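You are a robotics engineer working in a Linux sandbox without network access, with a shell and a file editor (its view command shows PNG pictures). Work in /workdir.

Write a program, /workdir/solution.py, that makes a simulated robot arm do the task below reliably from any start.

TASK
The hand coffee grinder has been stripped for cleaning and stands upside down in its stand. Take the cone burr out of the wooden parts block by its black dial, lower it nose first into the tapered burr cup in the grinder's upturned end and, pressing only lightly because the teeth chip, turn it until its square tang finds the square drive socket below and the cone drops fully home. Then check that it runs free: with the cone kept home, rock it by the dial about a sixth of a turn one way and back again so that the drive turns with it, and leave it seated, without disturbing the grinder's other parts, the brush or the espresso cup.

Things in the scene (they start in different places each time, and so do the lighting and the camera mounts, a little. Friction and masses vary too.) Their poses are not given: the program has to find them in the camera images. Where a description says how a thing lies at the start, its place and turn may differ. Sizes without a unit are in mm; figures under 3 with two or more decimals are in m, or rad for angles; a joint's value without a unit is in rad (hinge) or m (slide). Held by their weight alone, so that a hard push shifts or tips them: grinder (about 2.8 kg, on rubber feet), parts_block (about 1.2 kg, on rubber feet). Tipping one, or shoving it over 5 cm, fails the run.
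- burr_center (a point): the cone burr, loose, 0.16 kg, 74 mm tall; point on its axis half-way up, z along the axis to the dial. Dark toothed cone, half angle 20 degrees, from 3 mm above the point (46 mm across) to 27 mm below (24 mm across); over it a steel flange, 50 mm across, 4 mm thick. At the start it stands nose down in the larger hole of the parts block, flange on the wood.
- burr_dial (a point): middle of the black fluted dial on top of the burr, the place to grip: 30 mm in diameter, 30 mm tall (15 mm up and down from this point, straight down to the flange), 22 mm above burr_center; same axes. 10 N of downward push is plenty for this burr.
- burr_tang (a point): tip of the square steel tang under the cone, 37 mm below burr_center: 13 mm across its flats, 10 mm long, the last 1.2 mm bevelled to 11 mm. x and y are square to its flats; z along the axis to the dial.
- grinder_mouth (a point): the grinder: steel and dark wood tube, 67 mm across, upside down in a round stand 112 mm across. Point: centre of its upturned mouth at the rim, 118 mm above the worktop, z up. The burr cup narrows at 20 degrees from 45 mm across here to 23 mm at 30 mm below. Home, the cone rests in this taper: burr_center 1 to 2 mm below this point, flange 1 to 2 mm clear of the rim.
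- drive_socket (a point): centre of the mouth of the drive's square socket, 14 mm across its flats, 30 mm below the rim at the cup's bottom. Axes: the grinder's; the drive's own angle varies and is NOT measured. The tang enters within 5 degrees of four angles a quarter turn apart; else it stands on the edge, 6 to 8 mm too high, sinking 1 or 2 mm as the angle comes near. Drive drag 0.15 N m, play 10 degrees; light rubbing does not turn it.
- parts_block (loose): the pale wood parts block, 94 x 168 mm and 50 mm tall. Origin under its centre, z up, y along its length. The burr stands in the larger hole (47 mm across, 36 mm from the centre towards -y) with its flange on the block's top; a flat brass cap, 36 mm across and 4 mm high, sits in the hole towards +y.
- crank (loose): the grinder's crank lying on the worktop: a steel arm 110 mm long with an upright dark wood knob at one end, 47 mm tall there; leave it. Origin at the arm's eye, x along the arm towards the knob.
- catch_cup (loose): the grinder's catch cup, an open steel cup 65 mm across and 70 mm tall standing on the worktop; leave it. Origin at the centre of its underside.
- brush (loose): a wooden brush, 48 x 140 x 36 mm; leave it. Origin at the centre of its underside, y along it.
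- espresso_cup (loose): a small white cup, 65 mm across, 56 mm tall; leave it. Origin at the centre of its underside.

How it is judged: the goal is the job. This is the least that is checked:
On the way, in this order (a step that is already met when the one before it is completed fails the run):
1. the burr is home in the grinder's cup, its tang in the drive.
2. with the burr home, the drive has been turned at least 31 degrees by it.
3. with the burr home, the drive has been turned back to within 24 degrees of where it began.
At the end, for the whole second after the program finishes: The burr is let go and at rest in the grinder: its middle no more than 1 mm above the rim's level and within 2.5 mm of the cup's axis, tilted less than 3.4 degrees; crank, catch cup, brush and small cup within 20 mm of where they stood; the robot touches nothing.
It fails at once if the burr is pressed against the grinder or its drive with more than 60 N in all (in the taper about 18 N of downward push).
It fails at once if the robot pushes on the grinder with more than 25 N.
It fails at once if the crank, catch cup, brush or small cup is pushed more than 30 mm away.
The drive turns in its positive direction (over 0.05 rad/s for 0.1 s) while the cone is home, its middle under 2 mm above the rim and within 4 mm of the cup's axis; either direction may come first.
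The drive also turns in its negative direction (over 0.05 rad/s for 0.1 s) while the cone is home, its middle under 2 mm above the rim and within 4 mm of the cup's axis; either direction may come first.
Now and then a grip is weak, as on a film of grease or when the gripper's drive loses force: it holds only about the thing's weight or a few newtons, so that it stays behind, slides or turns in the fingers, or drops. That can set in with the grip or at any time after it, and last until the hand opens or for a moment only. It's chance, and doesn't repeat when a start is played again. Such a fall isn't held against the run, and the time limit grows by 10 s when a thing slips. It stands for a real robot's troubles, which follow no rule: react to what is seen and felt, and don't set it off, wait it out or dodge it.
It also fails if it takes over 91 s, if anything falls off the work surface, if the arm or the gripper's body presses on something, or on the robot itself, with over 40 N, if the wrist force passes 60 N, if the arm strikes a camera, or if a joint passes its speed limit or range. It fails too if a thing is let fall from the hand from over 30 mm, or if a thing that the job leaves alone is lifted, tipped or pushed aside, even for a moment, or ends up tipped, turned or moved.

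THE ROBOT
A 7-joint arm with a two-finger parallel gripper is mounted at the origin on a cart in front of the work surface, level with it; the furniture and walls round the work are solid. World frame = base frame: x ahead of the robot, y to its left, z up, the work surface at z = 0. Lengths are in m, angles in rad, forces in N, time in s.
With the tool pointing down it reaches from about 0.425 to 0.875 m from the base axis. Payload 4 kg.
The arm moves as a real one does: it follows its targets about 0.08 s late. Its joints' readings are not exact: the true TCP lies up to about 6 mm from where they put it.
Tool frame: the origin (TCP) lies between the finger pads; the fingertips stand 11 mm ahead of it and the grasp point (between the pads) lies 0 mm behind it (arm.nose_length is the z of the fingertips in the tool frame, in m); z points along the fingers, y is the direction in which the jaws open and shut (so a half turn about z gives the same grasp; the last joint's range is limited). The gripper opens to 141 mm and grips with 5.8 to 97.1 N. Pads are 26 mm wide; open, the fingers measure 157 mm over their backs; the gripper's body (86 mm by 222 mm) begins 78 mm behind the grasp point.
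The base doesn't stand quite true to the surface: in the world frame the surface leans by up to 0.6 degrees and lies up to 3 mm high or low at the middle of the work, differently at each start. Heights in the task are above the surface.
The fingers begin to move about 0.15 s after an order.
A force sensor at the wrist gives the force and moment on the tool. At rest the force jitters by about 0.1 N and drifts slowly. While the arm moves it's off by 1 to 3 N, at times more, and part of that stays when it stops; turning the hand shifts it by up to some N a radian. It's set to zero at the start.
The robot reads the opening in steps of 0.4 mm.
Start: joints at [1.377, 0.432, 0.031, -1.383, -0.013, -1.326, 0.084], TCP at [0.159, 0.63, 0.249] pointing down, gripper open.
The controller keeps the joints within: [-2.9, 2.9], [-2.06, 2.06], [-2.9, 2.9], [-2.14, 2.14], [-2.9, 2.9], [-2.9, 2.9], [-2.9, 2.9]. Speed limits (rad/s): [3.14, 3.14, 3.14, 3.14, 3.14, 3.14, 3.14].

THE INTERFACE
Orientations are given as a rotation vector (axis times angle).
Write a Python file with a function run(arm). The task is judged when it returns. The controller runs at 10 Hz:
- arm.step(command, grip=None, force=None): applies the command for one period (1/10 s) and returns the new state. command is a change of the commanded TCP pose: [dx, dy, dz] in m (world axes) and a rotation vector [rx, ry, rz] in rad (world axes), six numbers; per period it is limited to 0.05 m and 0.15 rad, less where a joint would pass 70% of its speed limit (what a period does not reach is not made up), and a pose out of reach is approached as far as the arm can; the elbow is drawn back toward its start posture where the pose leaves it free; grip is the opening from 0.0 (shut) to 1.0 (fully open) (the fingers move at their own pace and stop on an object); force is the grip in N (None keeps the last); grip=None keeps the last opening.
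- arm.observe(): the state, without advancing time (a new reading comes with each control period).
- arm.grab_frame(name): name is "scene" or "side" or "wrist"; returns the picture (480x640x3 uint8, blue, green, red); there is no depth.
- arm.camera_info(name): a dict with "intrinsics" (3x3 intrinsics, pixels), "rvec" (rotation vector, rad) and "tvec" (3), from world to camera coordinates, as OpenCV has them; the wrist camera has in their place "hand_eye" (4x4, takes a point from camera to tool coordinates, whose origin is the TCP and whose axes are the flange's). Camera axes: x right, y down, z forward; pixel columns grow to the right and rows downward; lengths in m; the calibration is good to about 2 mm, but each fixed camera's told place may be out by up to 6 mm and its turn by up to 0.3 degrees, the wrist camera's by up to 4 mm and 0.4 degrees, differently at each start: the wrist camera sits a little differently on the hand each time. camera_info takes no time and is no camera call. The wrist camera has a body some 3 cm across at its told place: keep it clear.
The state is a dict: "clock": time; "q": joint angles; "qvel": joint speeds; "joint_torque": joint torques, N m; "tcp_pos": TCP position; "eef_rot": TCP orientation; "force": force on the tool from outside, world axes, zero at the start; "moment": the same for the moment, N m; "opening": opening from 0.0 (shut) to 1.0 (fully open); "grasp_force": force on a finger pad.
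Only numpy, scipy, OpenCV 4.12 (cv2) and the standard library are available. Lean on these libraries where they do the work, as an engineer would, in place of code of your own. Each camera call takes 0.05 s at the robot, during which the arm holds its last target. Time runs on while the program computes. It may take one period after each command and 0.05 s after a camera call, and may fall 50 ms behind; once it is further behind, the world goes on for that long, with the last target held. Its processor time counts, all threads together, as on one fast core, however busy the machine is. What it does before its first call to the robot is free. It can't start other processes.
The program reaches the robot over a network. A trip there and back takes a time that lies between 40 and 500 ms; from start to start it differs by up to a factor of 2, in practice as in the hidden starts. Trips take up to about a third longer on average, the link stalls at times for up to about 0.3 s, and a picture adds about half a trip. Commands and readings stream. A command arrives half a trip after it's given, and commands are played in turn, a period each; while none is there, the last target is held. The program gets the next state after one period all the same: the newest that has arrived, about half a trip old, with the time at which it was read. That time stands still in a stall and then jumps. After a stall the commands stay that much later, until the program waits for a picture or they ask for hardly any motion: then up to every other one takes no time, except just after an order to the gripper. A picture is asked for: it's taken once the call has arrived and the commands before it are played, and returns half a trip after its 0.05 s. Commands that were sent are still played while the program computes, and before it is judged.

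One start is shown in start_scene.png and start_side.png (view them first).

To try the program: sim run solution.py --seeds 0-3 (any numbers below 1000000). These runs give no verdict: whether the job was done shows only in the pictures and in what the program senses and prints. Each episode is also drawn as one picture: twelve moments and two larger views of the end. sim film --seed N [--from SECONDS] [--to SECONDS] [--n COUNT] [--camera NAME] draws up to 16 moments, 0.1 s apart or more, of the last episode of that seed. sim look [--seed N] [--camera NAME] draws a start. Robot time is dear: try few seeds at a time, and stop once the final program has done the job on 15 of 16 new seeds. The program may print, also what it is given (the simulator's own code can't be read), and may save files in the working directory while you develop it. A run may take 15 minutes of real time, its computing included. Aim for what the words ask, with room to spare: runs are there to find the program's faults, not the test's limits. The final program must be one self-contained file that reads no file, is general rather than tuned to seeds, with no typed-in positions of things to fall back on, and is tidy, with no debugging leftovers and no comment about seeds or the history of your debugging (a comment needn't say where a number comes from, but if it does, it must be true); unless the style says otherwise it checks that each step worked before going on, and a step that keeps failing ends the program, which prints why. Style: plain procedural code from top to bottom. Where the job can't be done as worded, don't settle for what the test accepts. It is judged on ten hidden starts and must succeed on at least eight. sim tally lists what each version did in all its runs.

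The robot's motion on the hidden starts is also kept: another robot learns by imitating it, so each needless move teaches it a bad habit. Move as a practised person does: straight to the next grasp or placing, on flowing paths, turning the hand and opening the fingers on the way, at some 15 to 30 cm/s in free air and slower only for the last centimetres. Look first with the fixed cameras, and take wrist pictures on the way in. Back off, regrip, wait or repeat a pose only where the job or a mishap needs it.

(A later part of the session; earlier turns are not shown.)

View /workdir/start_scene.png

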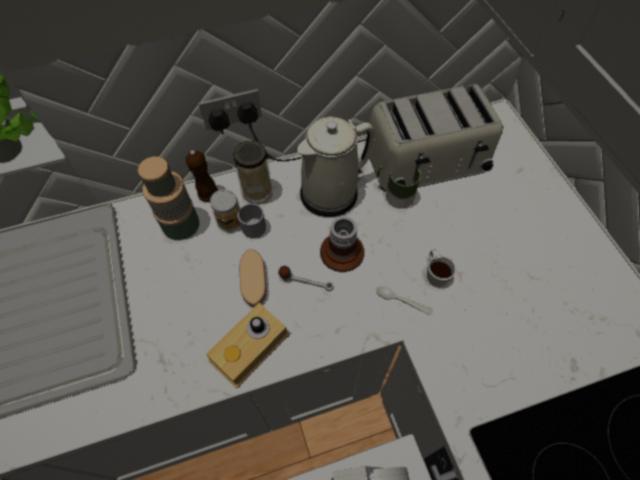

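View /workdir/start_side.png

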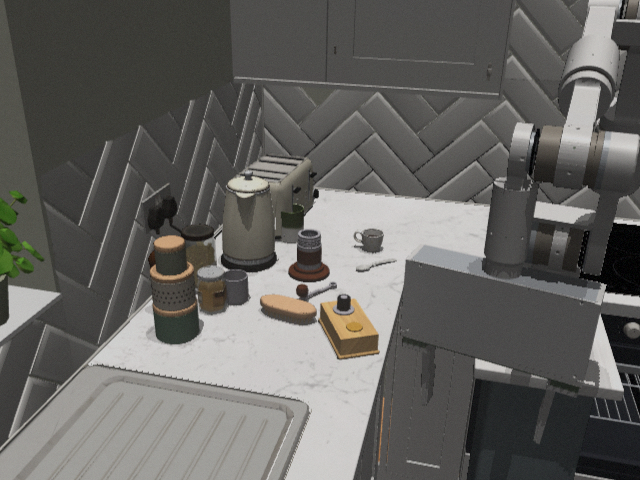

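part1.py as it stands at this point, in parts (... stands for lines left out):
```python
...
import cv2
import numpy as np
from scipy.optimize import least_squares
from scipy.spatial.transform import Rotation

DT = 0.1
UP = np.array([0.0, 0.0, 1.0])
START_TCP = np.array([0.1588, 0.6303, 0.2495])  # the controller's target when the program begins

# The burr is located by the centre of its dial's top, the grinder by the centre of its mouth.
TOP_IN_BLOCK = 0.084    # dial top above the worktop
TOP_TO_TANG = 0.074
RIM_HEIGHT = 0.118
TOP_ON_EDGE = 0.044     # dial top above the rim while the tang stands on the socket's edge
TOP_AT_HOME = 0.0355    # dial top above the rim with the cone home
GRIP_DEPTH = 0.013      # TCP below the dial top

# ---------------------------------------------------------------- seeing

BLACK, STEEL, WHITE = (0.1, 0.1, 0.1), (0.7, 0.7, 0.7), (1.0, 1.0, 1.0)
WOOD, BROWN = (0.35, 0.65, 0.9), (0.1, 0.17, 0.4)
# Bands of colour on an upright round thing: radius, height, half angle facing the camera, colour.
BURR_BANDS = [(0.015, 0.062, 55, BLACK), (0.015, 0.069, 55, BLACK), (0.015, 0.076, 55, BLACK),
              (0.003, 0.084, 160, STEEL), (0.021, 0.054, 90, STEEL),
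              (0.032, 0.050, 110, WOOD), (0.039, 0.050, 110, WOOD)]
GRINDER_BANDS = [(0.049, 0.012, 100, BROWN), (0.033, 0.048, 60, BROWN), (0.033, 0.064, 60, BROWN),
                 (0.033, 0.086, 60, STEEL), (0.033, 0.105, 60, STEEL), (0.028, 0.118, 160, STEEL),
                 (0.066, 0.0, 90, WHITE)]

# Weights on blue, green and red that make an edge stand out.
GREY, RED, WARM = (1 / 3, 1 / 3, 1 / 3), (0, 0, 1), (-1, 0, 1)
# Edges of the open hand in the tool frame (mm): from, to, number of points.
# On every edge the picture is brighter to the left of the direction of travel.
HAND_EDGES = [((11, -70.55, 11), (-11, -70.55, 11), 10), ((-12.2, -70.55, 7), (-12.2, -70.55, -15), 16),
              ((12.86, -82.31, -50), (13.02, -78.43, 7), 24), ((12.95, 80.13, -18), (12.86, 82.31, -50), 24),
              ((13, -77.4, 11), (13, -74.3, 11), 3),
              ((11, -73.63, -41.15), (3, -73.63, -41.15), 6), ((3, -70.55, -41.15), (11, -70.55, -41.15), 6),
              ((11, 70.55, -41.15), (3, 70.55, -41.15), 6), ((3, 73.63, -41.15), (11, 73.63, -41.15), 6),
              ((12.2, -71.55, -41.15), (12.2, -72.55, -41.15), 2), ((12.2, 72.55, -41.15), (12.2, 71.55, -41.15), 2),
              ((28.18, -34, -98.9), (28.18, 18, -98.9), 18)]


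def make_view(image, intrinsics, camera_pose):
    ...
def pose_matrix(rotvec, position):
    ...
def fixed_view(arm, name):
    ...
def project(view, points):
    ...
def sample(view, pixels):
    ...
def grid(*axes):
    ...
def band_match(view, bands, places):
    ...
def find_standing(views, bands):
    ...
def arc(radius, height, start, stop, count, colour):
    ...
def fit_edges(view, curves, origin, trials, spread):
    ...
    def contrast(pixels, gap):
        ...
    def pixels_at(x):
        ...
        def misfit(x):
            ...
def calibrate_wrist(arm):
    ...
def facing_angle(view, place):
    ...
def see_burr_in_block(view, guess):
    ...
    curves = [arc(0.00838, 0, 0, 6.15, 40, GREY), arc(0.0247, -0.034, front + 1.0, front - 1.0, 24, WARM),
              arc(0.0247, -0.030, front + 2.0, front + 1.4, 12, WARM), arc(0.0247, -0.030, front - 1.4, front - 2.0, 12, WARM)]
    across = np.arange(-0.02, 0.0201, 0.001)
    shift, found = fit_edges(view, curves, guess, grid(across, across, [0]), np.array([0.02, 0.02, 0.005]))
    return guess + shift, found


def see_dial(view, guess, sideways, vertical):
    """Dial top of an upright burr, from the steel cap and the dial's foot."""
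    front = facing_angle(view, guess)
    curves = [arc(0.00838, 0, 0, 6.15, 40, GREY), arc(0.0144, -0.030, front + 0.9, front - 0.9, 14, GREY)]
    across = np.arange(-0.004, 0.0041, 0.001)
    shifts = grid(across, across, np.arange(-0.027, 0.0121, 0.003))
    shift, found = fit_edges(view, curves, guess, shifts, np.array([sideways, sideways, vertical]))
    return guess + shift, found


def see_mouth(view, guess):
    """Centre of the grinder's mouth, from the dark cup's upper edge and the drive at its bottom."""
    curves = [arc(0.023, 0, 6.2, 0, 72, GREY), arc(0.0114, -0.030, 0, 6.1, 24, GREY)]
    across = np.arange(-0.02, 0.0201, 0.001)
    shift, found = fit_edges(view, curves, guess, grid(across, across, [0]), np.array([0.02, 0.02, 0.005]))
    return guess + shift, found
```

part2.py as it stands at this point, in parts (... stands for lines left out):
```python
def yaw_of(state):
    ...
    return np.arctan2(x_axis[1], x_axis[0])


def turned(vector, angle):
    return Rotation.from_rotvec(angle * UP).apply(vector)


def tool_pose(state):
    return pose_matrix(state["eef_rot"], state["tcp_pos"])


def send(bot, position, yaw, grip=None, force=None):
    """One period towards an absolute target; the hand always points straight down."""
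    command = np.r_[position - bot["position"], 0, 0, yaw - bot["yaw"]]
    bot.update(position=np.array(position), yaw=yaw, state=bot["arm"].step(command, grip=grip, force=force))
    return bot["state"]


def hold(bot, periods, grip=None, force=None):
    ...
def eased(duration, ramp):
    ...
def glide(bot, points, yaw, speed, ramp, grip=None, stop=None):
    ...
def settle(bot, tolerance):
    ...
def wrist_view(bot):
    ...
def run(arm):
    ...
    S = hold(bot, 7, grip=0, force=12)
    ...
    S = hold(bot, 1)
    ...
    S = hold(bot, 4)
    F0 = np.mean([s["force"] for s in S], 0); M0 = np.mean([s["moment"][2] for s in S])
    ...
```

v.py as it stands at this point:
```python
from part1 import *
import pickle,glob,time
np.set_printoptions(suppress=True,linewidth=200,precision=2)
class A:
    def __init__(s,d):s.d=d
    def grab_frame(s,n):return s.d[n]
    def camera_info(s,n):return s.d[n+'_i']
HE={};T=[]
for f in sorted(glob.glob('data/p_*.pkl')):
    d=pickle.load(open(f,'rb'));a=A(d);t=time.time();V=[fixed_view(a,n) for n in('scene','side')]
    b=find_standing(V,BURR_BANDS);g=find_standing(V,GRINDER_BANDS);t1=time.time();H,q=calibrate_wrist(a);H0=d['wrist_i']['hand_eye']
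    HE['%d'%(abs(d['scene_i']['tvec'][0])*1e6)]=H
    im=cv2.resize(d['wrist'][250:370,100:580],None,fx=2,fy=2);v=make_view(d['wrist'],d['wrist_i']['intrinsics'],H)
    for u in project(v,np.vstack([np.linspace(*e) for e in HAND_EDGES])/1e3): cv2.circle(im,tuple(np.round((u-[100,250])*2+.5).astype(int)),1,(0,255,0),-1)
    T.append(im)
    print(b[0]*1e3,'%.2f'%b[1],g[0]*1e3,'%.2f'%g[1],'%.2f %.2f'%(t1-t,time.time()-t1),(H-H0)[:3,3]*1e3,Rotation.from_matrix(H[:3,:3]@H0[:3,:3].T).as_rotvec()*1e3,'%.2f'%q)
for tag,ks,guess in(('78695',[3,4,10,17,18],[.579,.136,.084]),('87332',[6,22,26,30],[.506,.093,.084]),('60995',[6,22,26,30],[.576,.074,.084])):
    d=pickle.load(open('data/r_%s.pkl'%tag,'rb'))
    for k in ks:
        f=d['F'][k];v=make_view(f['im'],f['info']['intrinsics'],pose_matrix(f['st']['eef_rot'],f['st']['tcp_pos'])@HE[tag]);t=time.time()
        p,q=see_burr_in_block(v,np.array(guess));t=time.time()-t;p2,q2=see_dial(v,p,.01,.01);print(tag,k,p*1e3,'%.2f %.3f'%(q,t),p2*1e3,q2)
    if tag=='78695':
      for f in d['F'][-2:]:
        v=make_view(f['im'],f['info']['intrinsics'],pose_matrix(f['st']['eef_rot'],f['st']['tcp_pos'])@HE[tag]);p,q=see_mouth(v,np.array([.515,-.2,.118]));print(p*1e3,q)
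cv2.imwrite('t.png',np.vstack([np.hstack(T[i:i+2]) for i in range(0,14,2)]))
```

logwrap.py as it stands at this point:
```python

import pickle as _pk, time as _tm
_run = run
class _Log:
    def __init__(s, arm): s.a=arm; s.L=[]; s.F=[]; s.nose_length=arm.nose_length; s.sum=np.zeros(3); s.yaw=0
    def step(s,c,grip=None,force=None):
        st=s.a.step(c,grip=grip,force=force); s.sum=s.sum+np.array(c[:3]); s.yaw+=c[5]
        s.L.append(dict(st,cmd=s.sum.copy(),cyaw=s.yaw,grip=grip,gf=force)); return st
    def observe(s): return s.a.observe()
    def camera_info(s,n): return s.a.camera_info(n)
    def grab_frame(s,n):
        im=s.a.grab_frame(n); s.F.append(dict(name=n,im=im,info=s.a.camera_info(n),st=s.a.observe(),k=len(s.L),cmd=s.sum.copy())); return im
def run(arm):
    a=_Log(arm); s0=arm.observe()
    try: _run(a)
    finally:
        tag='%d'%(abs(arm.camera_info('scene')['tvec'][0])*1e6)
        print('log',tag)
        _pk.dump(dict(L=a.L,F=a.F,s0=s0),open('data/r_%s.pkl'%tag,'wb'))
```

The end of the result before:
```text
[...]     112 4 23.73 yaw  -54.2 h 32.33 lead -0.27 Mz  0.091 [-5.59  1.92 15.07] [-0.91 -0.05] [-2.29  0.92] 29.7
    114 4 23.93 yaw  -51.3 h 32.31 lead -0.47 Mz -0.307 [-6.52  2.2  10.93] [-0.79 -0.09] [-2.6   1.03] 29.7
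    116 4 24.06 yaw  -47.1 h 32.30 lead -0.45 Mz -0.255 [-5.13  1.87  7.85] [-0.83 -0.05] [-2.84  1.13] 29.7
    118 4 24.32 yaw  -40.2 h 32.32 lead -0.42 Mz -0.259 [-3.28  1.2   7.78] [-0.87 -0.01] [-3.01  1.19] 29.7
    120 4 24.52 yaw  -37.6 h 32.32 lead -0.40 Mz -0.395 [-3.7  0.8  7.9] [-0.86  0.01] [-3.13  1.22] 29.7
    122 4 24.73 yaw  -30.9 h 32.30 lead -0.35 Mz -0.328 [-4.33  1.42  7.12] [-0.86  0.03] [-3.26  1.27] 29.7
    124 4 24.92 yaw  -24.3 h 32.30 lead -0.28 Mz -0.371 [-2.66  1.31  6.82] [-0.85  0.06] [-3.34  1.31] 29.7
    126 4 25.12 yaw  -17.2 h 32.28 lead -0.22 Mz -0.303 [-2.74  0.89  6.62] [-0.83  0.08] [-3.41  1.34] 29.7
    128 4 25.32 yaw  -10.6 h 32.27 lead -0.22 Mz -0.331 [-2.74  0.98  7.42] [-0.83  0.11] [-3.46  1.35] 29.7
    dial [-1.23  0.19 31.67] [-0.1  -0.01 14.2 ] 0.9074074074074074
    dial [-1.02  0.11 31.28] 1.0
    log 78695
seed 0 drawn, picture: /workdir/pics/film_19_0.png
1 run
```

```bash
cd /workdir; cat > v.py <<'E'
import pickle,numpy as np,cv2
from scipy.spatial.transform import Rotation as Rot
np.set_printoptions(suppress=True,linewidth=220,precision=2)
d=pickle.load(open('data/r_78695.pkl','rb'));p0=np.array([.1588,.6303,.2495])
for i in list(range(124,245,3)):
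    s=d['L'][i];R=Rot.from_rotvec(s['eef_rot']).as_matrix()
    print(i-109,'%6.1f'%np.degrees(np.arctan2(R[1,0],R[0,0])),R[:2,2]*1e3,(s['tcp_pos']+R[:,2]*.045)*1e3,(s['tcp_pos']-s['cmd']-p0)*1e3,(s['q']*1e3).round(0),s['joint_torque'].round(1),s['force'].round(1))
F=d['F'][3:]
ims=[cv2.resize(f['im'][150:350,230:430],None,fx=4,fy=4,interpolation=cv2.INTER_CUBIC) for f in F]
cv2.imwrite('t.png',cv2.convertScaleAbs(np.vstack([np.hstack(ims[:2]),np.hstack(ims[2:4])]),alpha=1.6))
E
python v.py
```

View /workdir/t.png

```text
15  -45.8 [-0.12 -0.  ] [ 516.27 -207.23   99.84] [-0.03  0.01  0.68] [ -213.   367.  -107. -1748.    45. -1029.   465.] [ -2.  -40.1   0.1  10.8  -1.6   0.6   0.2] [ 2.8 -9.6 -1.7]
18  -45.8 [ 0.24 -0.18] [ 516.39 -207.31   99.16] [ 0.07 -0.05  0.84] [ -217.   366.  -101. -1750.    42. -1027.   467.] [ -2.  -38.5   0.2  10.5  -1.6   0.7   0.1] [ 2.8 -9.3 -0.4]
21  -45.8 [ 0.68 -0.45] [ 516.54 -207.44   98.84] [ 0.21 -0.17  0.76] [ -221.   366.   -95. -1751.    40. -1026.   469.] [ -2.1 -36.4   0.4   9.6  -1.4   1.    0.1] [ 2.2 -9.4  3.2]
24  -42.8 [ 0.63 -0.67] [ 516.48 -207.63   98.65] [ 0.17 -0.34  0.48] [ -233.   363.   -80. -1754.    33. -1025.   421.] [ -1.8 -35.    0.7   9.   -1.3   1.1  -0.2] [ 2.5 -9.6  5. ]
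27  -38.6 [ 0.7  -0.87] [ 516.47 -207.81   98.71] [ 0.16 -0.5   0.28] [ -246.   360.   -64. -1757.    26. -1025.   354.] [ -1.7 -35.2   0.8   9.   -1.2   1.   -0.2] [ 2.7 -9.2  5. ]
30  -34.2 [ 0.68 -0.54] [ 516.37 -207.94   98.72] [ 0.08 -0.62  0.11] [ -259.   357.   -48. -1760.    19. -1024.   282.] [ -1.7 -35.1   0.9   8.9  -1.2   0.9  -0.2] [ 2.8 -9.1  4.7]
33  -29.9 [ 0.5  -0.31] [ 516.23 -208.05   98.72] [-0.05 -0.73  0.  ] [ -270.   354.   -35. -1763.    14. -1024.   212.] [ -1.7 -35.    1.    8.8  -1.1   0.7  -0.2] [ 3.7 -8.3  4.7]
36  -25.6 [ 0.32 -0.16] [ 516.05 -208.19   98.73] [-0.2  -0.86 -0.03] [ -280.   352.   -22. -1765.     9. -1024.   141.] [ -1.7 -35.    1.    8.8  -1.1   0.6  -0.2] [ 4.1 -8.   4.4]
39  -21.7 [ 0.12 -0.07] [ 515.89 -208.33   98.72] [-0.35 -0.99 -0.05] [ -288.   350.   -13. -1767.     5. -1024.    76.] [ -1.7 -35.1   1.    8.8  -1.1   0.5  -0.2] [ 3.4 -8.2  4.6]
42  -17.0 [-0.45 -0.76] [ 515.84 -208.11   98.7 ] [-0.37 -0.72 -0.04] [ -295.   348.    -2. -1769.    -0. -1024.    -1.] [ -1.  -35.4   1.7   9.   -0.7   0.5  -0.2] [ 3.9 -7.9  3.4]
45  -12.6 [-0.45 -0.43] [ 515.96 -207.69   98.65] [-0.24 -0.26  0.01] [ -301.   347.     6. -1771.    -3. -1024.   -73.] [ -0.8 -35.7   2.    9.1  -0.5   0.7  -0.2] [ 3.9 -8.9  3.9]
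48   -8.3 [ 0.09 -0.03] [ 516.25 -207.4    98.59] [0.04 0.1  0.04] [ -307.   346.    14. -1772.    -6. -1024.  -146.] [ -0.9 -35.6   1.9   9.1  -0.6   0.6  -0.2] [ 3.7 -8.1  3.1]
51   -4.0 [0.45 0.18] [ 516.44 -207.28   98.55] [0.23 0.28 0.11] [ -312.   345.    21. -1773.    -8. -1023.  -218.] [ -1.1 -35.5   1.7   9.   -0.8   0.6  -0.2] [ 4.1 -6.9  2.7]
54    0.3 [0.79 0.12] [ 516.56 -207.33   98.47] [0.34 0.24 0.1 ] [ -317.   344.    27. -1775.   -10. -1023.  -291.] [ -1.4 -35.2   1.5   8.8  -0.9   0.6  -0.2] [ 4.5 -5.8  4.1]
57    4.6 [ 0.89 -0.12] [ 516.57 -207.51   98.35] [0.34 0.1  0.02] [ -322.   343.    32. -1776.   -13. -1022.  -364.] [ -1.5 -35.2   1.4   8.9  -1.    0.3  -0.2] [ 4.  -6.5  3.8]
60    8.9 [-1.9  1.5] [ 515.32 -206.75   97.33] [-0.78  0.8  -0.19] [ -325.   343.    37. -1778.   -14. -1023.  -438.] [ -1.7 -37.5   1.   10.8  -1.4   0.1  -0.1] [ 4.6 -5.1 -1.2]
63   10.9 [-1.45  1.05] [ 515.53 -206.7    97.32] [-0.59  0.87  0.55] [ -324.   343.    37. -1778.   -14. -1022.  -473.] [  1.7 -31.   -3.4  12.   -1.1   0.7  -0.2] [ 4.2 -4.  -2.1]
66   11.0 [ 0.35 -0.99] [ 515.6  -206.92   97.59] [-0.6   0.75  0.81] [ -316.   343.    26. -1778.   -11. -1020.  -476.] [  1.7 -19.5  -3.3  15.3  -0.3   0.7  -0.2] [ 4.6 -4.8 -1.8]
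69   10.9 [-0.98  0.03] [ 515.47 -206.61   96.59] [-0.67  1.01  0.74] [ -309.   346.    18. -1777.    -8. -1020.  -479.] [  1.7 -20.6  -3.4  17.8  -0.3   0.6  -0.1] [ 4.2 -4.2 -2. ]
72   10.9 [-0.71  0.24] [ 515.87 -207.23   95.62] [-0.28  0.38  0.64] [ -305.   349.    11. -1775.    -5. -1018.  -481.] [  1.7 -20.7  -3.5  17.8  -0.3   0.9  -0.1] [ 4.1 -3.8 -1.1]
75   10.9 [-0.52  0.15] [ 516.05 -207.21   94.75] [-0.11  0.4   0.57] [ -300.   351.     5. -1775.    -2. -1016.  -484.] [  1.7 -20.5  -3.5  17.9  -0.3   1.1  -0.1] [ 3.7 -3.7 -0.8]
78   11.1 [-0.33  0.04] [ 516.17 -207.2    93.96] [0.   0.41 0.6 ] [ -295.   353.    -1. -1775.     0. -1014.  -489.] [  1.7 -20.5  -3.4  17.9  -0.3   1.2  -0.1] [ 3.7 -3.7 -0.8]
81   11.0 [-0.24  0.2 ] [ 516.15 -207.23   93.15] [-0.02  0.38  0.65] [ -292.   355.    -5. -1775.     2. -1013.  -490.] [  1.6 -20.5  -3.6  18.1  -0.4   1.2   0.2] [ 3.7 -3.6 -0.8]
84   10.9 [-0.59  0.37] [ 515.92 -207.35   92.4 ] [-0.23  0.25  0.66] [ -288.   356.   -10. -1775.     4. -1011.  -489.] [  1.4 -19.8  -3.7  18.1  -0.5   1.7   0.1] [ 2.4 -2.9  0.7]
87   10.8 [-0.81  0.29] [ 515.75 -207.43   91.86] [-0.29  0.1   0.54] [ -285.   357.   -14. -1774.     6. -1011.  -490.] [  1.3 -18.6  -3.6  18.   -0.5   2.3  -0.2] [ 1.4 -2.2  3.8]
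90    9.1 [-1.2   0.43] [ 515.45 -207.31   91.11] [-0.37  0.04  0.03] [ -278.   360.   -23. -1774.    10. -1009.  -464.] [  1.4 -19.2  -3.7  18.8  -0.5   2.6   0.2] [ 0.1 -2.1  2.6]
93    0.7 [-1.23 -0.13] [ 515.34 -207.33   90.85] [-0.25 -0.13  0.31] [ -254.   365.   -53. -1769.    22. -1009.  -329.] [  1.2 -18.3  -3.9  18.   -0.3   2.8   0.5] [ 1.2 -2.6  4.9]
96   -9.8 [-0.69 -0.61] [ 515.36 -207.34   90.87] [-0.02 -0.31  0.11] [ -228.   371.   -87. -1763.    36. -1009.  -157.] [  1.2 -18.1  -4.   17.9  -0.2   2.7   0.5] [-0.  -4.7  5.5]
99  -20.2 [ 0.08 -0.96] [ 515.41 -207.34   90.89] [ 0.22 -0.44  0.02] [ -205.   377.  -117. -1758.    50. -1009.    12.] [  1.3 -18.8  -4.2  18.1  -0.2   2.2   0.5] [ 0.5 -5.1  4.3]
102  -30.5 [ 0.74 -1.38] [ 515.45 -207.36   90.9 ] [ 0.45 -0.57  0.02] [ -184.   382.  -144. -1754.    62. -1009.   181.] [  1.3 -18.9  -4.3  18.1  -0.1   1.8   0.5] [-0.6 -6.8  4.3]
105  -40.8 [ 1.39 -1.79] [ 515.48 -207.37   90.92] [ 0.68 -0.71 -0.01] [ -165.   387.  -169. -1750.    74. -1009.   351.] [  1.3 -18.9  -4.5  18.2  -0.1   1.5   0.5] [-1.7 -7.3  4.1]
108  -50.3 [ 2.   -2.18] [ 515.51 -207.39   90.93] [ 0.97 -0.84 -0.03] [ -149.   391.  -190. -1746.    84. -1009.   509.] [  1.2 -19.1  -4.6  18.1  -0.    1.2   0.5] [-1.3 -8.   4. ]
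111  -54.4 [ 1.94 -1.68] [ 515.48 -207.35   90.93] [ 1.17 -0.9  -0.03] [ -148.   392.  -192. -1746.    85. -1010.   579.] [ -2.6 -26.9  -0.1  15.5  -0.8   0.8   0.5] [-1.1 -8.9  5.3]
114  -51.3 [-0.6   0.53] [ 515.51 -207.3    90.82] [ 1.69 -1.05 -0.43] [ -169.   388.  -165. -1748.    74. -1013.   534.] [ -1.7 -34.1   1.   11.   -1.5   2.2  -0.5] [-3.9 -7.4  9.1]
117  -47.1 [-0.87  0.81] [ 515.44 -207.26   90.81] [ 2.06 -1.14 -0.45] [ -184.   384.  -145. -1751.    64. -1012.   469.] [ -1.7 -35.1   0.8  10.7  -1.4   2.4  -0.4] [-2.2 -7.5  6. ]
120  -37.6 [-0.36  1.24] [ 515.41 -207.2    90.83] [ 2.25 -1.14 -0.4 ] [ -216.   375.  -105. -1759.    46. -1010.   319.] [ -1.7 -35.6   0.9  10.3  -1.7   2.3  -0.6] [-0.2 -7.9  6.1]
123  -27.5 [0.49 1.37] [ 515.43 -207.2    90.8 ] [ 2.44 -1.17 -0.36] [ -245.   367.   -66. -1767.    30. -1008.   156.] [ -1.7 -35.6   0.9  10.2  -1.7   2.   -0.5] [ 1.1 -6.4  4.1]
126  -17.2 [1.   1.55] [ 515.44 -207.19   90.79] [ 2.55 -1.18 -0.26] [ -272.   360.   -32. -1774.    16. -1007.   -11.] [ -1.7 -35.4   1.   10.   -1.7   1.9  -0.5] [ 1.6 -6.   4.8]
129   -6.9 [1.56 1.77] [ 515.46 -207.18   90.79] [ 2.64 -1.16 -0.21] [ -296.   355.    -2. -1780.     3. -1006.  -179.] [ -1.7 -35.    1.2   9.8  -1.8   1.8  -0.6] [ 2.1 -4.6  4.8]
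132    3.4 [1.79 1.84] [ 515.48 -207.18   90.76] [ 2.68 -1.17 -0.23] [ -317.   350.    25. -1785.    -7. -1005.  -350.] [ -1.7 -34.8   1.2   9.7  -1.8   1.8  -0.5] [ 1.2 -3.6  6.2]
135   12.3 [ 5.83 -0.83] [ 515.54 -207.23   90.8 ] [ 2.56 -1.09 -0.19] [ -326.   345.    37. -1792.   -14.  -998.  -498.] [  1.9 -36.   -3.2   9.1  -1.3  -0.3  -0.5] [ 4.9 -4.   2.8]
```

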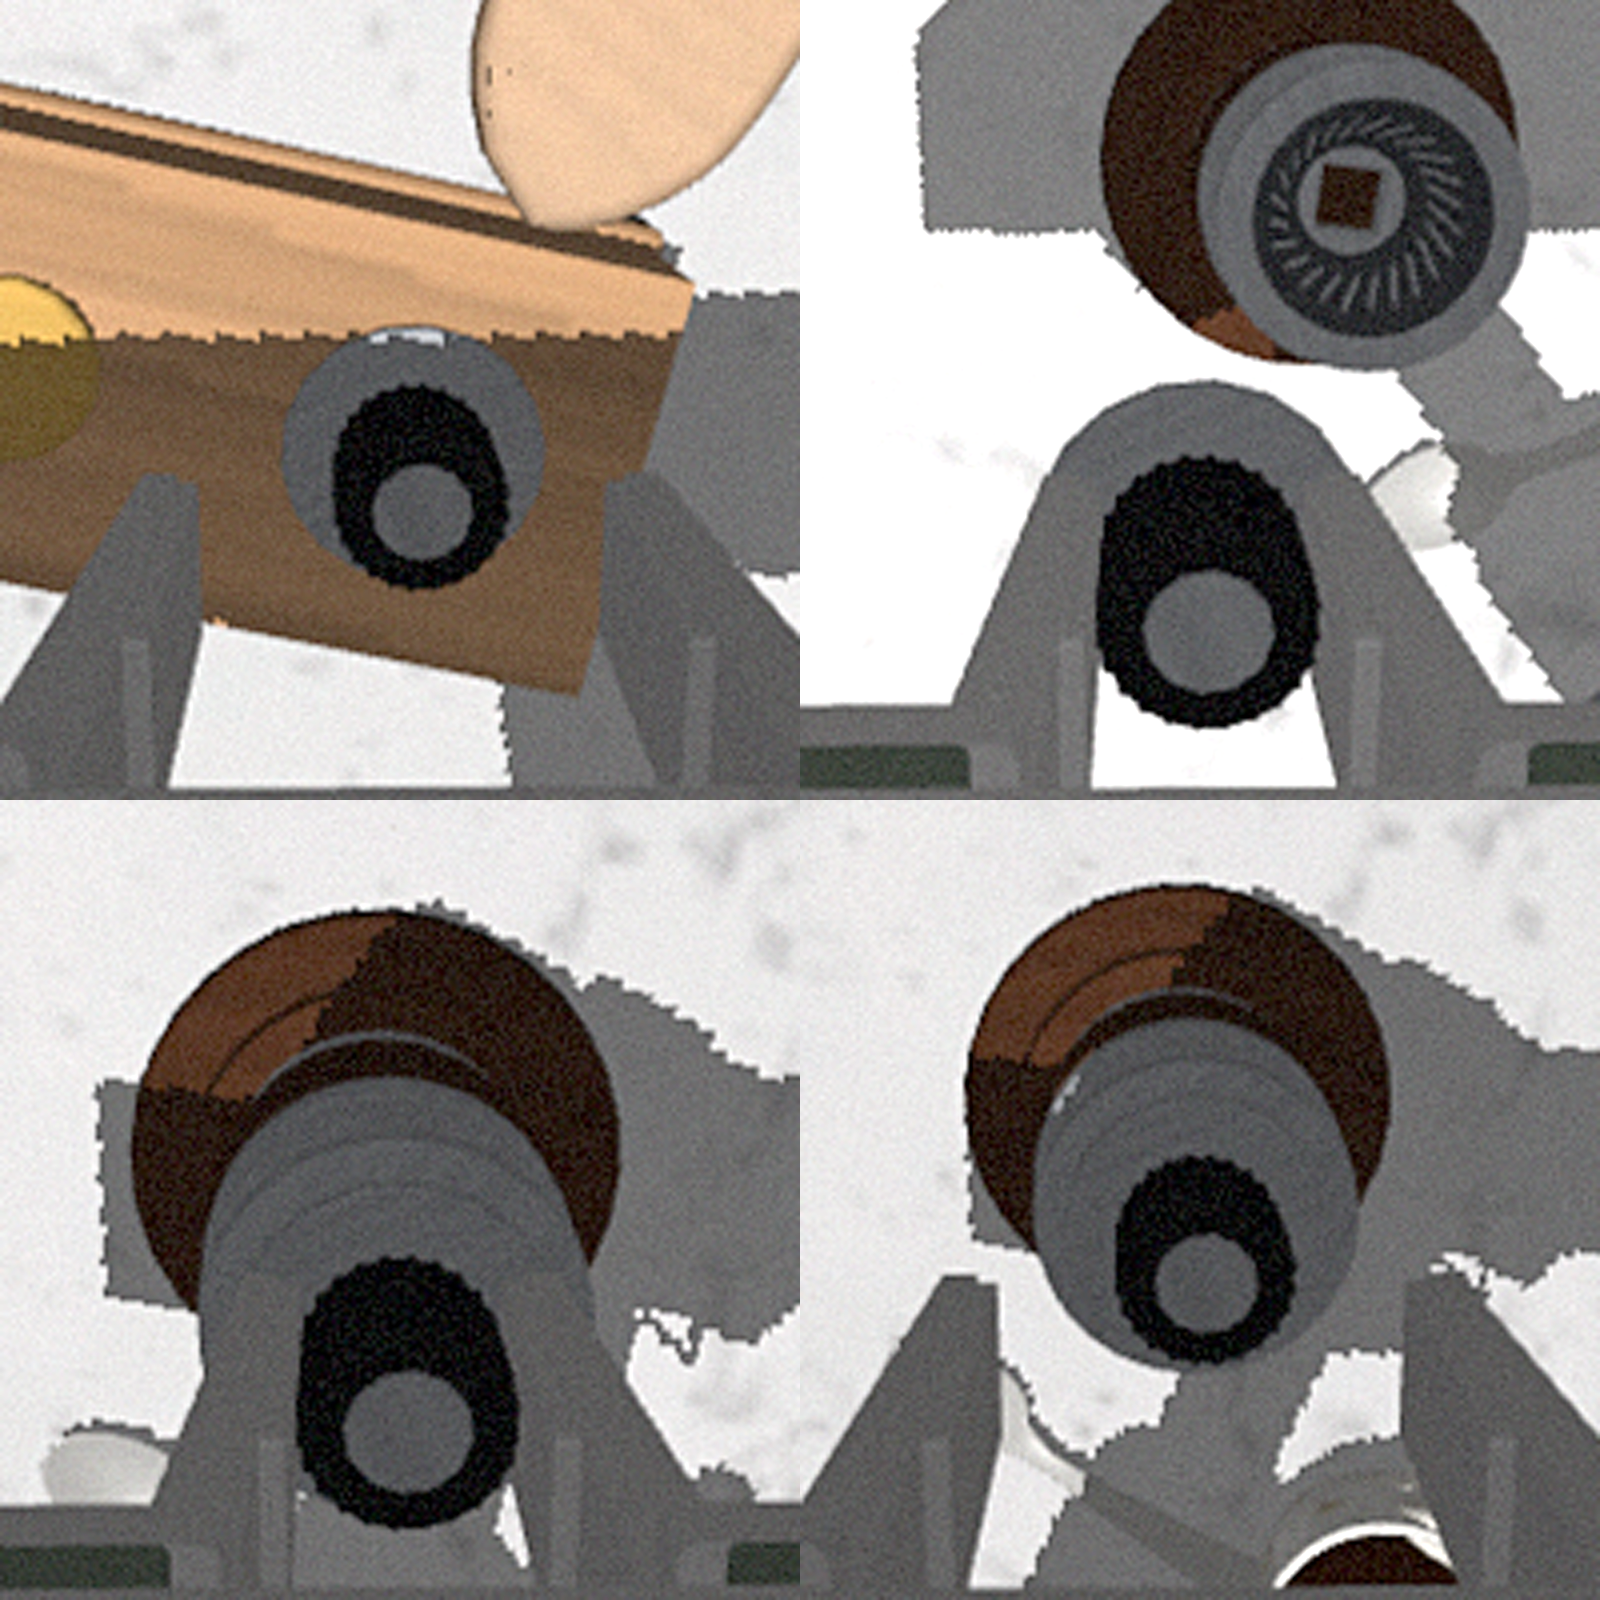

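```bash
cd /workdir; python - <<'E'
s=open('part1.py').read()
s=s.replace("arc(0.023, 0,","arc(0.02325, 0,").replace("arc(0.0114,","arc(0.0115,")
a=s.index('def see_dial');b=s.index('def see_mouth')
s=s[:a]+'''def see_dial(view, guess):
    """Dial top of an upright burr, from its steel cap and its foot: exact in direction, rough in distance."""
    front = facing_angle(view, guess)
    curves = [arc(0.00835, 0, 0, 6.15, 40, GREY), arc(0.0144, -0.030, front + 0.9, front - 0.9, 14, GREY)]
    across = np.arange(-0.004, 0.0041, 0.001)
    trials = grid(across, across, np.arange(-0.027, 0.0121, 0.003))
    shift, found = fit_edges(view, curves, guess, trials, np.array([0.002, 0.002, 0.004]))
    return guess + shift, found


def dial_on_axis(view, guess):
    """Dial top of a burr whose axis passes through guess, at whatever height; None if it is not there."""
    top, found = see_dial(view, guess)
    ray = top - view["eye"]
    top = view["eye"] + ray * ((guess - view["eye"])[:2] @ ray[:2]) / (ray[:2] @ ray[:2])
    return top if found > 0.5 else None


'''+s[b:]
a=s.index('# The burr is located');b=s.index('# ------')
s=s[:a]+'''# The burr is located by the centre of its dial's top, the grinder by the centre of its mouth.
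TOP_IN_BLOCK = 0.084    # dial top above the worktop
BURR_HEIGHT = 0.074
RIM_HEIGHT = 0.118
TOP_ON_EDGE = 0.044     # dial top above the rim while the tang stands on the socket's edge
TOP_AT_HOME = 0.0355    # dial top above the rim with the cone home
GRIP_DEPTH = 0.014      # TCP below the dial top

OPEN, GRIP_FORCE = 0.42, 18.0
EMPTY = 0.15            # an opening below this means that the dial is not between the fingers
SEARCH_YAWS = (-0.8, 1.0)   # the hand's sweep in search of the socket: over a quarter turn
PRESS = 6.0             # downward push while searching, N
DRIVE_TORQUE = 0.09     # a torque above this comes from the drive and not from rubbing, N m
ROCK_ANGLE = np.pi / 3
TRIES = 4


class Failure(Exception):
    """A step that cannot be completed; the message says why."""


def require(condition, reason):
    if not condition:
        raise Failure(reason)


'''+s[b:]
open('part1.py','w').write(s)

s=open('part2.py').read()
s=s[:s.index('def hold(')]+'''def hold(bot, grip=None, force=None):
    return send(bot, bot["position"], bot["yaw"], grip, force)


def eased(duration, rise, fall):
    """Progress from 0 to 1, period by period, with smooth ramps of the speed at both ends."""
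    time = (np.arange(round(duration / DT)) + 0.5) * DT
    speed = np.sin(np.pi / 2 * np.minimum(1, np.minimum(time / rise, time[::-1] / fall))) ** 2
    return np.cumsum(speed) / speed.sum()


def glide(bot, points, yaw, speed, ramps, grip=None, stop=None):
    """Follow the Bezier curve of the control points, turning on the way. False if stop(state) cut it short."""
    curve = np.array([bot["position"], *points])[:, None]
    t = np.linspace(0, 1, 100)[:, None]
    while len(curve) > 1:
        curve = (1 - t) * curve[:-1] + t * curve[1:]
    length = np.r_[0, np.cumsum(np.linalg.norm(np.diff(curve[0], axis=0), axis=1))]
    first_yaw = bot["yaw"]
    for share in eased(max(length[-1] / speed, abs(yaw - first_yaw) / 0.9) + np.mean(ramps), *ramps):
        position = [np.interp(share * length[-1], length, column) for column in curve[0].T]
        state = send(bot, position, first_yaw + share * (yaw - first_yaw), grip)
        if stop and stop(state):
            return False
    return True


def settle(bot, tolerance):
    """Hold until the arm has stopped swinging about its target; pictures lag, so they need a still arm."""
    calm = 0
    for _ in range(25):
        clock = bot["state"]["clock"]
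        state = hold(bot)
        if state["clock"] > clock:
            calm = calm + 1 if np.linalg.norm(state["tcp_pos"] - bot["position"]) < tolerance else 0
        if calm == 2:
            return
    bot["position"] = state["tcp_pos"]  # the target was out of reach: carry on from where the arm stands


def wrist_view(bot):
    image = bot["arm"].grab_frame("wrist")
    state = bot["state"] = bot["arm"].observe()
    camera = pose_matrix(state["eef_rot"], state["tcp_pos"]) @ bot["hand_eye"]
    return make_view(image, bot["arm"].camera_info("wrist")["intrinsics"], camera)


# ---------------------------------------------------------------- feeling

def note_unloaded(bot):
    """Record the sensor's reading with nothing touched: its zero shifts as the hand turns."""
    states = bot["recent"][-3:]
    bot["unloaded"].append(np.mean([np.r_[yaw_of(s), s["force"], s["moment"][2]] for s in states], axis=0))


def load(bot):
    """Force on the burr and torque about its axis, from outside."""
    notes, state = np.array(bot["unloaded"]), bot["state"]
    yaws = np.r_[notes[:, 0], yaw_of(state)]
    basis = np.c_[np.ones(len(yaws)), np.cos(yaws), np.sin(yaws)]
    zero = basis[-1] @ np.linalg.lstsq(basis[:-1], notes[:, 1:], rcond=0.02)[0]
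    return state["force"] - [zero[0], zero[1], notes[-1, 3]], state["moment"][2] - zero[3]


def give_way(force):
    """Sideways step that yields to a sideways force."""
    return 3e-5 * force[:2] * max(0.0, 1 - 1.5 / (np.hypot(*force[:2]) + 1e-9))


def lost(state):
    return state["opening"] < EMPTY


def dial_top(bot):
    """Where the dial top is if the burr has kept its place in the fingers."""
    return bot["state"]["tcp_pos"] + turned(bot["held"], yaw_of(bot["state"]))


# ---------------------------------------------------------------- the job

def open_hand(bot):
    for _ in range(20):
        if hold(bot, grip=OPEN)["opening"] > 0.3:
            return
    raise Failure("the fingers do not open")


def grip_dial(bot, top, yaw):
    """Move the open hand down round the dial and close it. True if the dial is between the fingers."""
    goal = top - GRIP_DEPTH * UP
    glide(bot, [(goal + np.r_[goal[:2], bot["position"][2]]) / 2, goal], yaw, 0.12, (0.4, 0.8))
    before = bot["state"]
    for _ in range(20):
        state = hold(bot, grip=0.0, force=GRIP_FORCE)
        if state["clock"] > before["clock"] and before["opening"] < 0.25 and before["opening"] - state["opening"] < 0.01:
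            bot["held"] = turned(top - before["tcp_pos"], -yaw)
            return not lost(state)
        before = state
    return False


def check_hold(bot, view):
    """Update the burr's place in the fingers from a picture. Returns how far it has slid up or down."""
    expected = dial_top(bot)
    top = dial_on_axis(view, expected)
    require(top is not None, "the burr is not upright between the fingers")
    slide = top[2] - expected[2]
    if abs(slide) < 0.002:  # a small discrepancy is as likely sideways as up or down
        top += (top - view["eye"]) * 0.7 * slide / (view["eye"][2] - top[2])
    dbg('hold',slide*1e3,bot["held"]*1e3,turned(top - bot["state"]["tcp_pos"], -yaw_of(bot["state"]))*1e3)
    bot["held"] = turned(top - bot["state"]["tcp_pos"], -yaw_of(bot["state"]))
    return slide


def regrip(bot, mouth, yaw):
    """Let the burr stand in the cup and take a fresh hold of its dial."""
    for _ in range(TRIES):
        open_hand(bot)
        top = dial_on_axis(wrist_view(bot), mouth + TOP_ON_EDGE * UP)
        require(top is not None, "the burr slipped from the fingers and is not upright in the cup")
        if grip_dial(bot, top, yaw):
            return
    raise Failure("the dial cannot be gripped again in the cup")


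def fetch_burr(bot, top, mouth):
    """Take the burr from the block and carry it to where the wrist camera sees it beside the grinder's mouth."""
    yaw = np.arctan2(top[1], top[0])
    beside = mouth + [0, 0.05, 0.025 + BURR_HEIGHT - GRIP_DEPTH]
    for _ in range(TRIES):
        above = top + 0.04 * UP
        glide(bot, [np.r_[top[:2], max(above[2], bot["position"][2] - 0.03)], above], yaw, 0.3, (0.7, 1.4), grip=OPEN)
        settle(bot, 0.0015)
        note_unloaded(bot)
        top, found = see_burr_in_block(wrist_view(bot), top)
        dbg('burr',top*1e3,found)
        require(found > 0.6, "the burr is not standing in the parts block")
        if grip_dial(bot, top, yaw):
            start = bot["position"]
            path = [start + 0.10 * UP, np.r_[start[:2], beside[2] + 0.01], beside]
            if glide(bot, path, SEARCH_YAWS[0], 0.28, (0.8, 1.2), stop=lost):
                settle(bot, 0.0006)
            if not lost(bot["state"]):
                return
            require(np.hypot(*(bot["state"]["tcp_pos"] - top)[:2]) < 0.06, "the burr fell from the fingers on the way")
        print("The burr stayed behind; gripping it again.")
    raise Failure("the burr keeps slipping from the fingers at the parts block")


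def lower_into_cup(bot, mouth):
    """Measure the mouth and the held burr, and bring the tang to just over the socket. Returns the mouth."""
    note_unloaded(bot)
    view = wrist_view(bot)
    require(not lost(bot["state"]), "the burr fell from the fingers beside the grinder")
    mouth, found = see_mouth(view, mouth)
    dbg('mouth',mouth*1e3,found)
    require(found > 0.5, "the wrist camera does not find the grinder's mouth")
    check_hold(bot, view)
    goal = mouth + (TOP_ON_EDGE + 0.004) * UP - turned(bot["held"], bot["yaw"])
    path = [np.r_[goal[:2], bot["position"][2]], goal + 0.035 * UP, goal]
    if not glide(bot, path, bot["yaw"], 0.1, (0.4, 1.2), stop=lambda state: lost(state) or load(bot)[0][2] > 5):
        bot["position"][2] = bot["state"]["tcp_pos"][2]
    return mouth


def press_and_turn(bot, mouth, wobble):
    """Press lightly and turn until the cone seems home. False if a whole sweep finds nothing.

    The target is kept a short lead below the measured height, which bounds the push whatever the link's delay.
    The hand turns only while the burr is borne up, so it stops by itself when the tang finds the socket.
    """
    axis, lead, rate, reversals = mouth[:2].copy(), 0.001, 0.0, 0
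    direction = 1 if bot["yaw"] < np.mean(SEARCH_YAWS) else -1
    first_touch, borne = None, []
    for step in range(200):
        if lost(bot["state"]):
            return False
        force, torque = load(bot)
        height = dial_top(bot)[2] - mouth[2]
        borne = borne + [height] if force[2] > 2.5 else []
        if first_touch is None and len(borne) > 2:
            first_touch = height
        down = height < TOP_AT_HOME + 0.0035 or (first_touch is not None and height < first_touch - 0.0055)
        if down and len(borne) > 4 and borne[-5] - height < 0.0002:
            return True
        if torque * direction < -DRIVE_TORQUE and not down:  # the tang has caught: the socket lies just behind
            direction, reversals = -direction, reversals + 1
        if reversals > 3 or direction * (bot["yaw"] - np.mean(SEARCH_YAWS)) > np.ptp(SEARCH_YAWS) / 2 + 0.3 * reversals:
            return False
        if down or force[2] < 1.5:
            wanted = np.clip(0.8 * torque, -0.1, 0.1) * (abs(torque) > 0.05)
        else:
            wanted = direction * (0.12 if reversals else 0.26) * min(1.0, (force[2] - 1.5) / 2.5)
        rate += np.clip(wanted - rate, -0.15, 0.15)
        lead += 0.2 * (1.8e-4 * (PRESS - force[2]) - lead)
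        axis = np.clip(axis + give_way(force), mouth[:2] - 0.004, mouth[:2] + 0.004)
        circle = 0 if down else wobble * min(1.0, step / 10) * np.array([np.cos(0.45 * step), np.sin(0.45 * step)])
        yaw = bot["yaw"] + rate * DT
        trace('P',bot,force,torque,height,axis-mouth[:2],mouth)
        send(bot, np.r_[axis + circle - turned(bot["held"], yaw)[:2], bot["state"]["tcp_pos"][2] - lead], yaw)
    return False


def seat_burr(bot, mouth):
    """Get the cone home; a picture tells a burr that has dropped home from fingers that slid down its dial."""
    wobble = 0.0
    for _ in range(TRIES + 1):
        done = press_and_turn(bot, mouth, wobble)
        if lost(bot["state"]):
            print("The burr slipped out of the fingers; gripping it again in the cup.")
            regrip(bot, mouth, bot["yaw"])
            continue
        send(bot, bot["state"]["tcp_pos"] + 0.0005 * UP, bot["yaw"])
        slide = check_hold(bot, wrist_view(bot))
        home = dial_top(bot)[2] - mouth[2] < TOP_AT_HOME + 0.0035
        dbg('seat',done,home,(dial_top(bot)-mouth)*1e3)
        if abs(slide) > 0.002 or abs(bot["held"][2] - GRIP_DEPTH) > 0.006:
            print("The dial slid in the fingers; gripping it again.")
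            regrip(bot, mouth, bot["yaw"])
        elif not done:
            wobble += 0.0012
        if home:
            return
    raise Failure("the tang does not find the drive's socket")


def rock_burr(bot, mouth):
    """Turn the drive a sixth of a turn and back. Only turning against the drive's drag is counted."""
    way = 1 if bot["yaw"] < 0 else -1
    drive, slips = 0.0, 0
    seat = bot["state"]["tcp_pos"][2]
    axis, ease, rate = dial_top(bot)[:2], 0.0005, 0.0
    for goal, direction in ((way * ROCK_ANGLE, way), (0.0, -way)):
        idle, last_yaw = 0.0, yaw_of(bot["state"])
        for _ in range(150):
            force, torque = load(bot)
            yaw = yaw_of(bot["state"])
            if torque * np.sign(yaw - last_yaw) < -DRIVE_TORQUE:
                drive += yaw - last_yaw
                idle = 0.0
            else:
                idle += direction * (yaw - last_yaw)
            last_yaw = yaw
            if idle > 0.4 or lost(bot["state"]):
                slips += 1
                require(slips < TRIES, "the drive does not turn with the dial")
                print("The dial turned in the fingers; gripping it again.")
                regrip(bot, np.r_[axis, mouth[2]], yaw - direction * idle)
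                seat, rate, idle, last_yaw = bot["state"]["tcp_pos"][2], 0.0, 0.0, yaw_of(bot["state"])
                continue
            under_way = bot["yaw"] - yaw
            remaining = direction * (goal - drive - under_way)
            if remaining < 0.02 and abs(under_way) < 0.12:
                break
            rate += np.clip(direction * np.clip(3 * remaining, 0, 0.6) - rate, -0.12, 0.12)
            # Barely touching the taper: the arm's joints stick as they reverse, and would press the teeth.
            ease = np.clip(ease + 3e-5 * (force[2] - 2), 0.0003, 0.0012)
            axis = axis + 0.5 * give_way(force)
            target = bot["yaw"] + rate * DT
            trace('R',bot,force,torque,dial_top(bot)[2]-mouth[2],np.array([ease,drive*.0573]),mouth)
            send(bot, np.r_[axis - turned(bot["held"], target)[:2], seat + ease], target)
        else:
            raise Failure("the drive does not run free")
    return axis


def leave_seated(bot, mouth):
    """Let go, draw the hand clear and see that the cone is still home."""
    open_hand(bot)
    glide(bot, [bot["position"] + 0.05 * UP], bot["yaw"], 0.15, (0.4, 0.6))
    settle(bot, 0.002)
    top = dial_on_axis(wrist_view(bot), mouth + TOP_AT_HOME * UP)
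    dbg('end',(top-mouth)*1e3)
    require(top is not None and top[2] - mouth[2] < TOP_AT_HOME + 0.0045, "the burr did not stay seated")


def run(arm):
    state = arm.observe()
    bot = {"arm": arm, "state": state, "position": START_TCP, "yaw": yaw_of(state), "recent": [state], "unloaded": []}
    try:
        note_unloaded(bot)
        views = [fixed_view(arm, name) for name in ("scene", "side")]
        bot["hand_eye"], found = calibrate_wrist(arm)
        require(found > 0.5, "the wrist camera does not see the fingers")
        burr, match = find_standing(views, BURR_BANDS)
        require(match > 0.55, "the fixed cameras do not find the burr")
        dbg('coarse',found,burr,match)
        grinder, match = find_standing(views, GRINDER_BANDS)
        dbg(grinder,match)
        require(match > 0.45, "the fixed cameras do not find the grinder")

        mouth = np.r_[grinder, RIM_HEIGHT]
        fetch_burr(bot, np.r_[burr, TOP_IN_BLOCK], mouth)
        mouth = lower_into_cup(bot, mouth)
        seat_burr(bot, mouth)
        mouth[:2] = dial_top(bot)[:2]
        rock_burr(bot, mouth)
        leave_seated(bot, mouth)
        print("The burr is home and the drive ran free both ways.")
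    except Failure as failure:
        print(f"Stopped: {failure}.")
'''
s=s.replace('''    return bot["state"]


def hold''','''    bot["recent"] = bot["recent"][-2:] + [bot["state"]]
    return bot["state"]


def hold''').replace('''def tool_pose(state):
    return pose_matrix(state["eef_rot"], state["tcp_pos"])


''','').replace('states = bot["recent"][-3:]\n    bot["unloaded"].append(np.mean([np.r_[yaw_of(s), s["force"], s["moment"][2]] for s in states], axis=0))','readings = [np.r_[yaw_of(state), state["force"], state["moment"][2]] for state in bot["recent"]]\n    bot["unloaded"].append(np.mean(readings, axis=0))').replace("    return axis\n","")
open('src.py','w').write(open('part1.py').read()+s)
s=open('logwrap.py').read()
s+='''
np.set_printoptions(suppress=True,linewidth=200,precision=2)
_T=[];_A=[]
def dbg(*a):
    m=' '.join('%.2f'%x if isinstance(x,(float,np.floating)) else str(x) for x in a);m='[%.1f k%d] '%(_A[0].observe()['clock'],len(_A[0].L))+m;print(m);_T.append(m)
def trace(t,bot,F,M,h,ex,mouth):
    _T.append((t,len(_A[0].L),bot['state']['clock'],np.degrees(yaw_of(bot['state'])),h*1e3,F,M,ex*1e3,(dial_top(bot)-mouth)[:2]*1e3,bot['state']['grasp_force']))
'''
s=s.replace("a=_Log(arm);","a=_Log(arm); _A.clear(); _T.clear(); _A.append(a);").replace("s0=s0)","s0=s0,T=_T)").replace("print('log',tag)","""for t in 'PR':
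            X=[x for x in _T if x[0]==t and not isinstance(x,str)]
            if X: print(t,'dur %.1f yaw %.0f..%.0f maxFz %.1f maxlat %.1f maxM %.2f h %.1f..%.1f touch'%(X[-1][2]-X[0][2],X[0][3],X[-1][3],max(x[5][2] for x in X),max(np.hypot(*x[5][:2]) for x in X),max(abs(x[6]) for x in X),min(x[4] for x in X),max(x[4] for x in X)),[round(float(x[4]),1) for x in X if x[5][2]>4][:1])
        print('log',tag,'q4 %.2f'%min(s['q'][3] for s in a.L))""")
open('logwrap.py','w').write(s)
E
cat > tr.py <<'E'
import pickle,sys,numpy as np
np.set_printoptions(suppress=True,linewidth=200,precision=2)
st=int(sys.argv[2]) if len(sys.argv)>2 else 2
for x in pickle.load(open('data/r_%s.pkl'%sys.argv[1],'rb'))['T']:
    if isinstance(x,str): print(x)
    elif x[1]%st==0 and (len(sys.argv)<4 or x[0] in sys.argv[3]): print(x[0],x[1],'%.1f yaw %.1f h %.2f'%x[2:5],x[5].round(1),'%.2f'%x[6],x[7],x[8],'%.0f'%x[9])
E
cat src.py logwrap.py > dev.py; sim run dev.py --seeds 1-2
```

```text
seed 1: ran (29.11 s, 0.28 s of it while the program computed)
  peaks (forces smoothed over 0.04 s; joint_speed as a share of its limit): {'wrist_N': 7.22, 'joint_speed': 0.26}
  printed:
    [0.9 k0] coarse 0.93 [0.51 0.1 ] 0.97
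    [1.0 k0] [ 0.63 -0.06] 0.80
    [5.4 k41] burr [503.06  91.71  79.03] 1.00
    The burr stayed behind; gripping it again.
    [9.9 k83] burr [503.06  91.71  79.03] 0.98
    [14.7 k128] mouth [624.63 -63.78 111.27] 1.00
    [14.7 k128] hold 0.56 [ 0.05 -0.2  14.14] [-0.13 -0.05 14.31]
    [21.0 k189] hold 0.15 [-0.13 -0.05 14.31] [-0.18 -0.05 14.35]
    [21.0 k189] seat True True [-0.    0.28 36.13]
    [27.7 k253] end [ 0.6   0.39 35.75]
    The burr is home and the drive ran free both ways.
    P dur 4.2 yaw -46..-46 maxFz 6.0 maxlat 1.7 maxM 0.04 h 36.1..48.8 touch [36.5]
    R dur 4.8 yaw -46..-56 maxFz 4.4 maxlat 2.2 maxM 0.19 h 36.1..38.2 touch [36.1]
    log 87332 q4 -1.93
seed 2: ran (28.12 s, 0.23 s of it while the program computed)
  peaks (forces smoothed over 0.04 s; joint_speed as a share of its limit): {'wrist_N': 10.16, 'joint_speed': 0.18}
  printed:
    [0.7 k0] coarse 0.90 [0.58 0.08] 0.96
    [0.8 k0] [ 0.54 -0.24] 0.84
    [5.1 k41] burr [568.2   66.33  80.55] 0.95
    [10.2 k90] mouth [ 537.65 -259.54  110.42] 1.00
    [10.2 k90] hold 0.64 [ 0.63  0.09 16.  ] [ 0.43 -0.07 16.2 ]
    [20.0 k185] hold -0.10 [ 0.43 -0.07 16.2 ] [ 0.46 -0.02 16.17]
    [20.0 k185] seat True True [ 0.12  0.43 36.98]
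    [26.8 k250] end [ 0.01 -0.07 36.16]
    The burr is home and the drive ran free both ways.
    P dur 7.4 yaw -46..2 maxFz 10.4 maxlat 3.7 maxM 0.04 h 37.0..48.4 touch [44.7]
    R dur 4.9 yaw 2..-3 maxFz 11.8 maxlat 5.5 maxM 0.28 h 36.9..37.1 touch [37.0]
    log 60995 q4 -1.77
seed 1 drawn, picture: /workdir/pics/film_21_1.png
seed 2 drawn, picture: /workdir/pics/film_21_2.png
2 run
```

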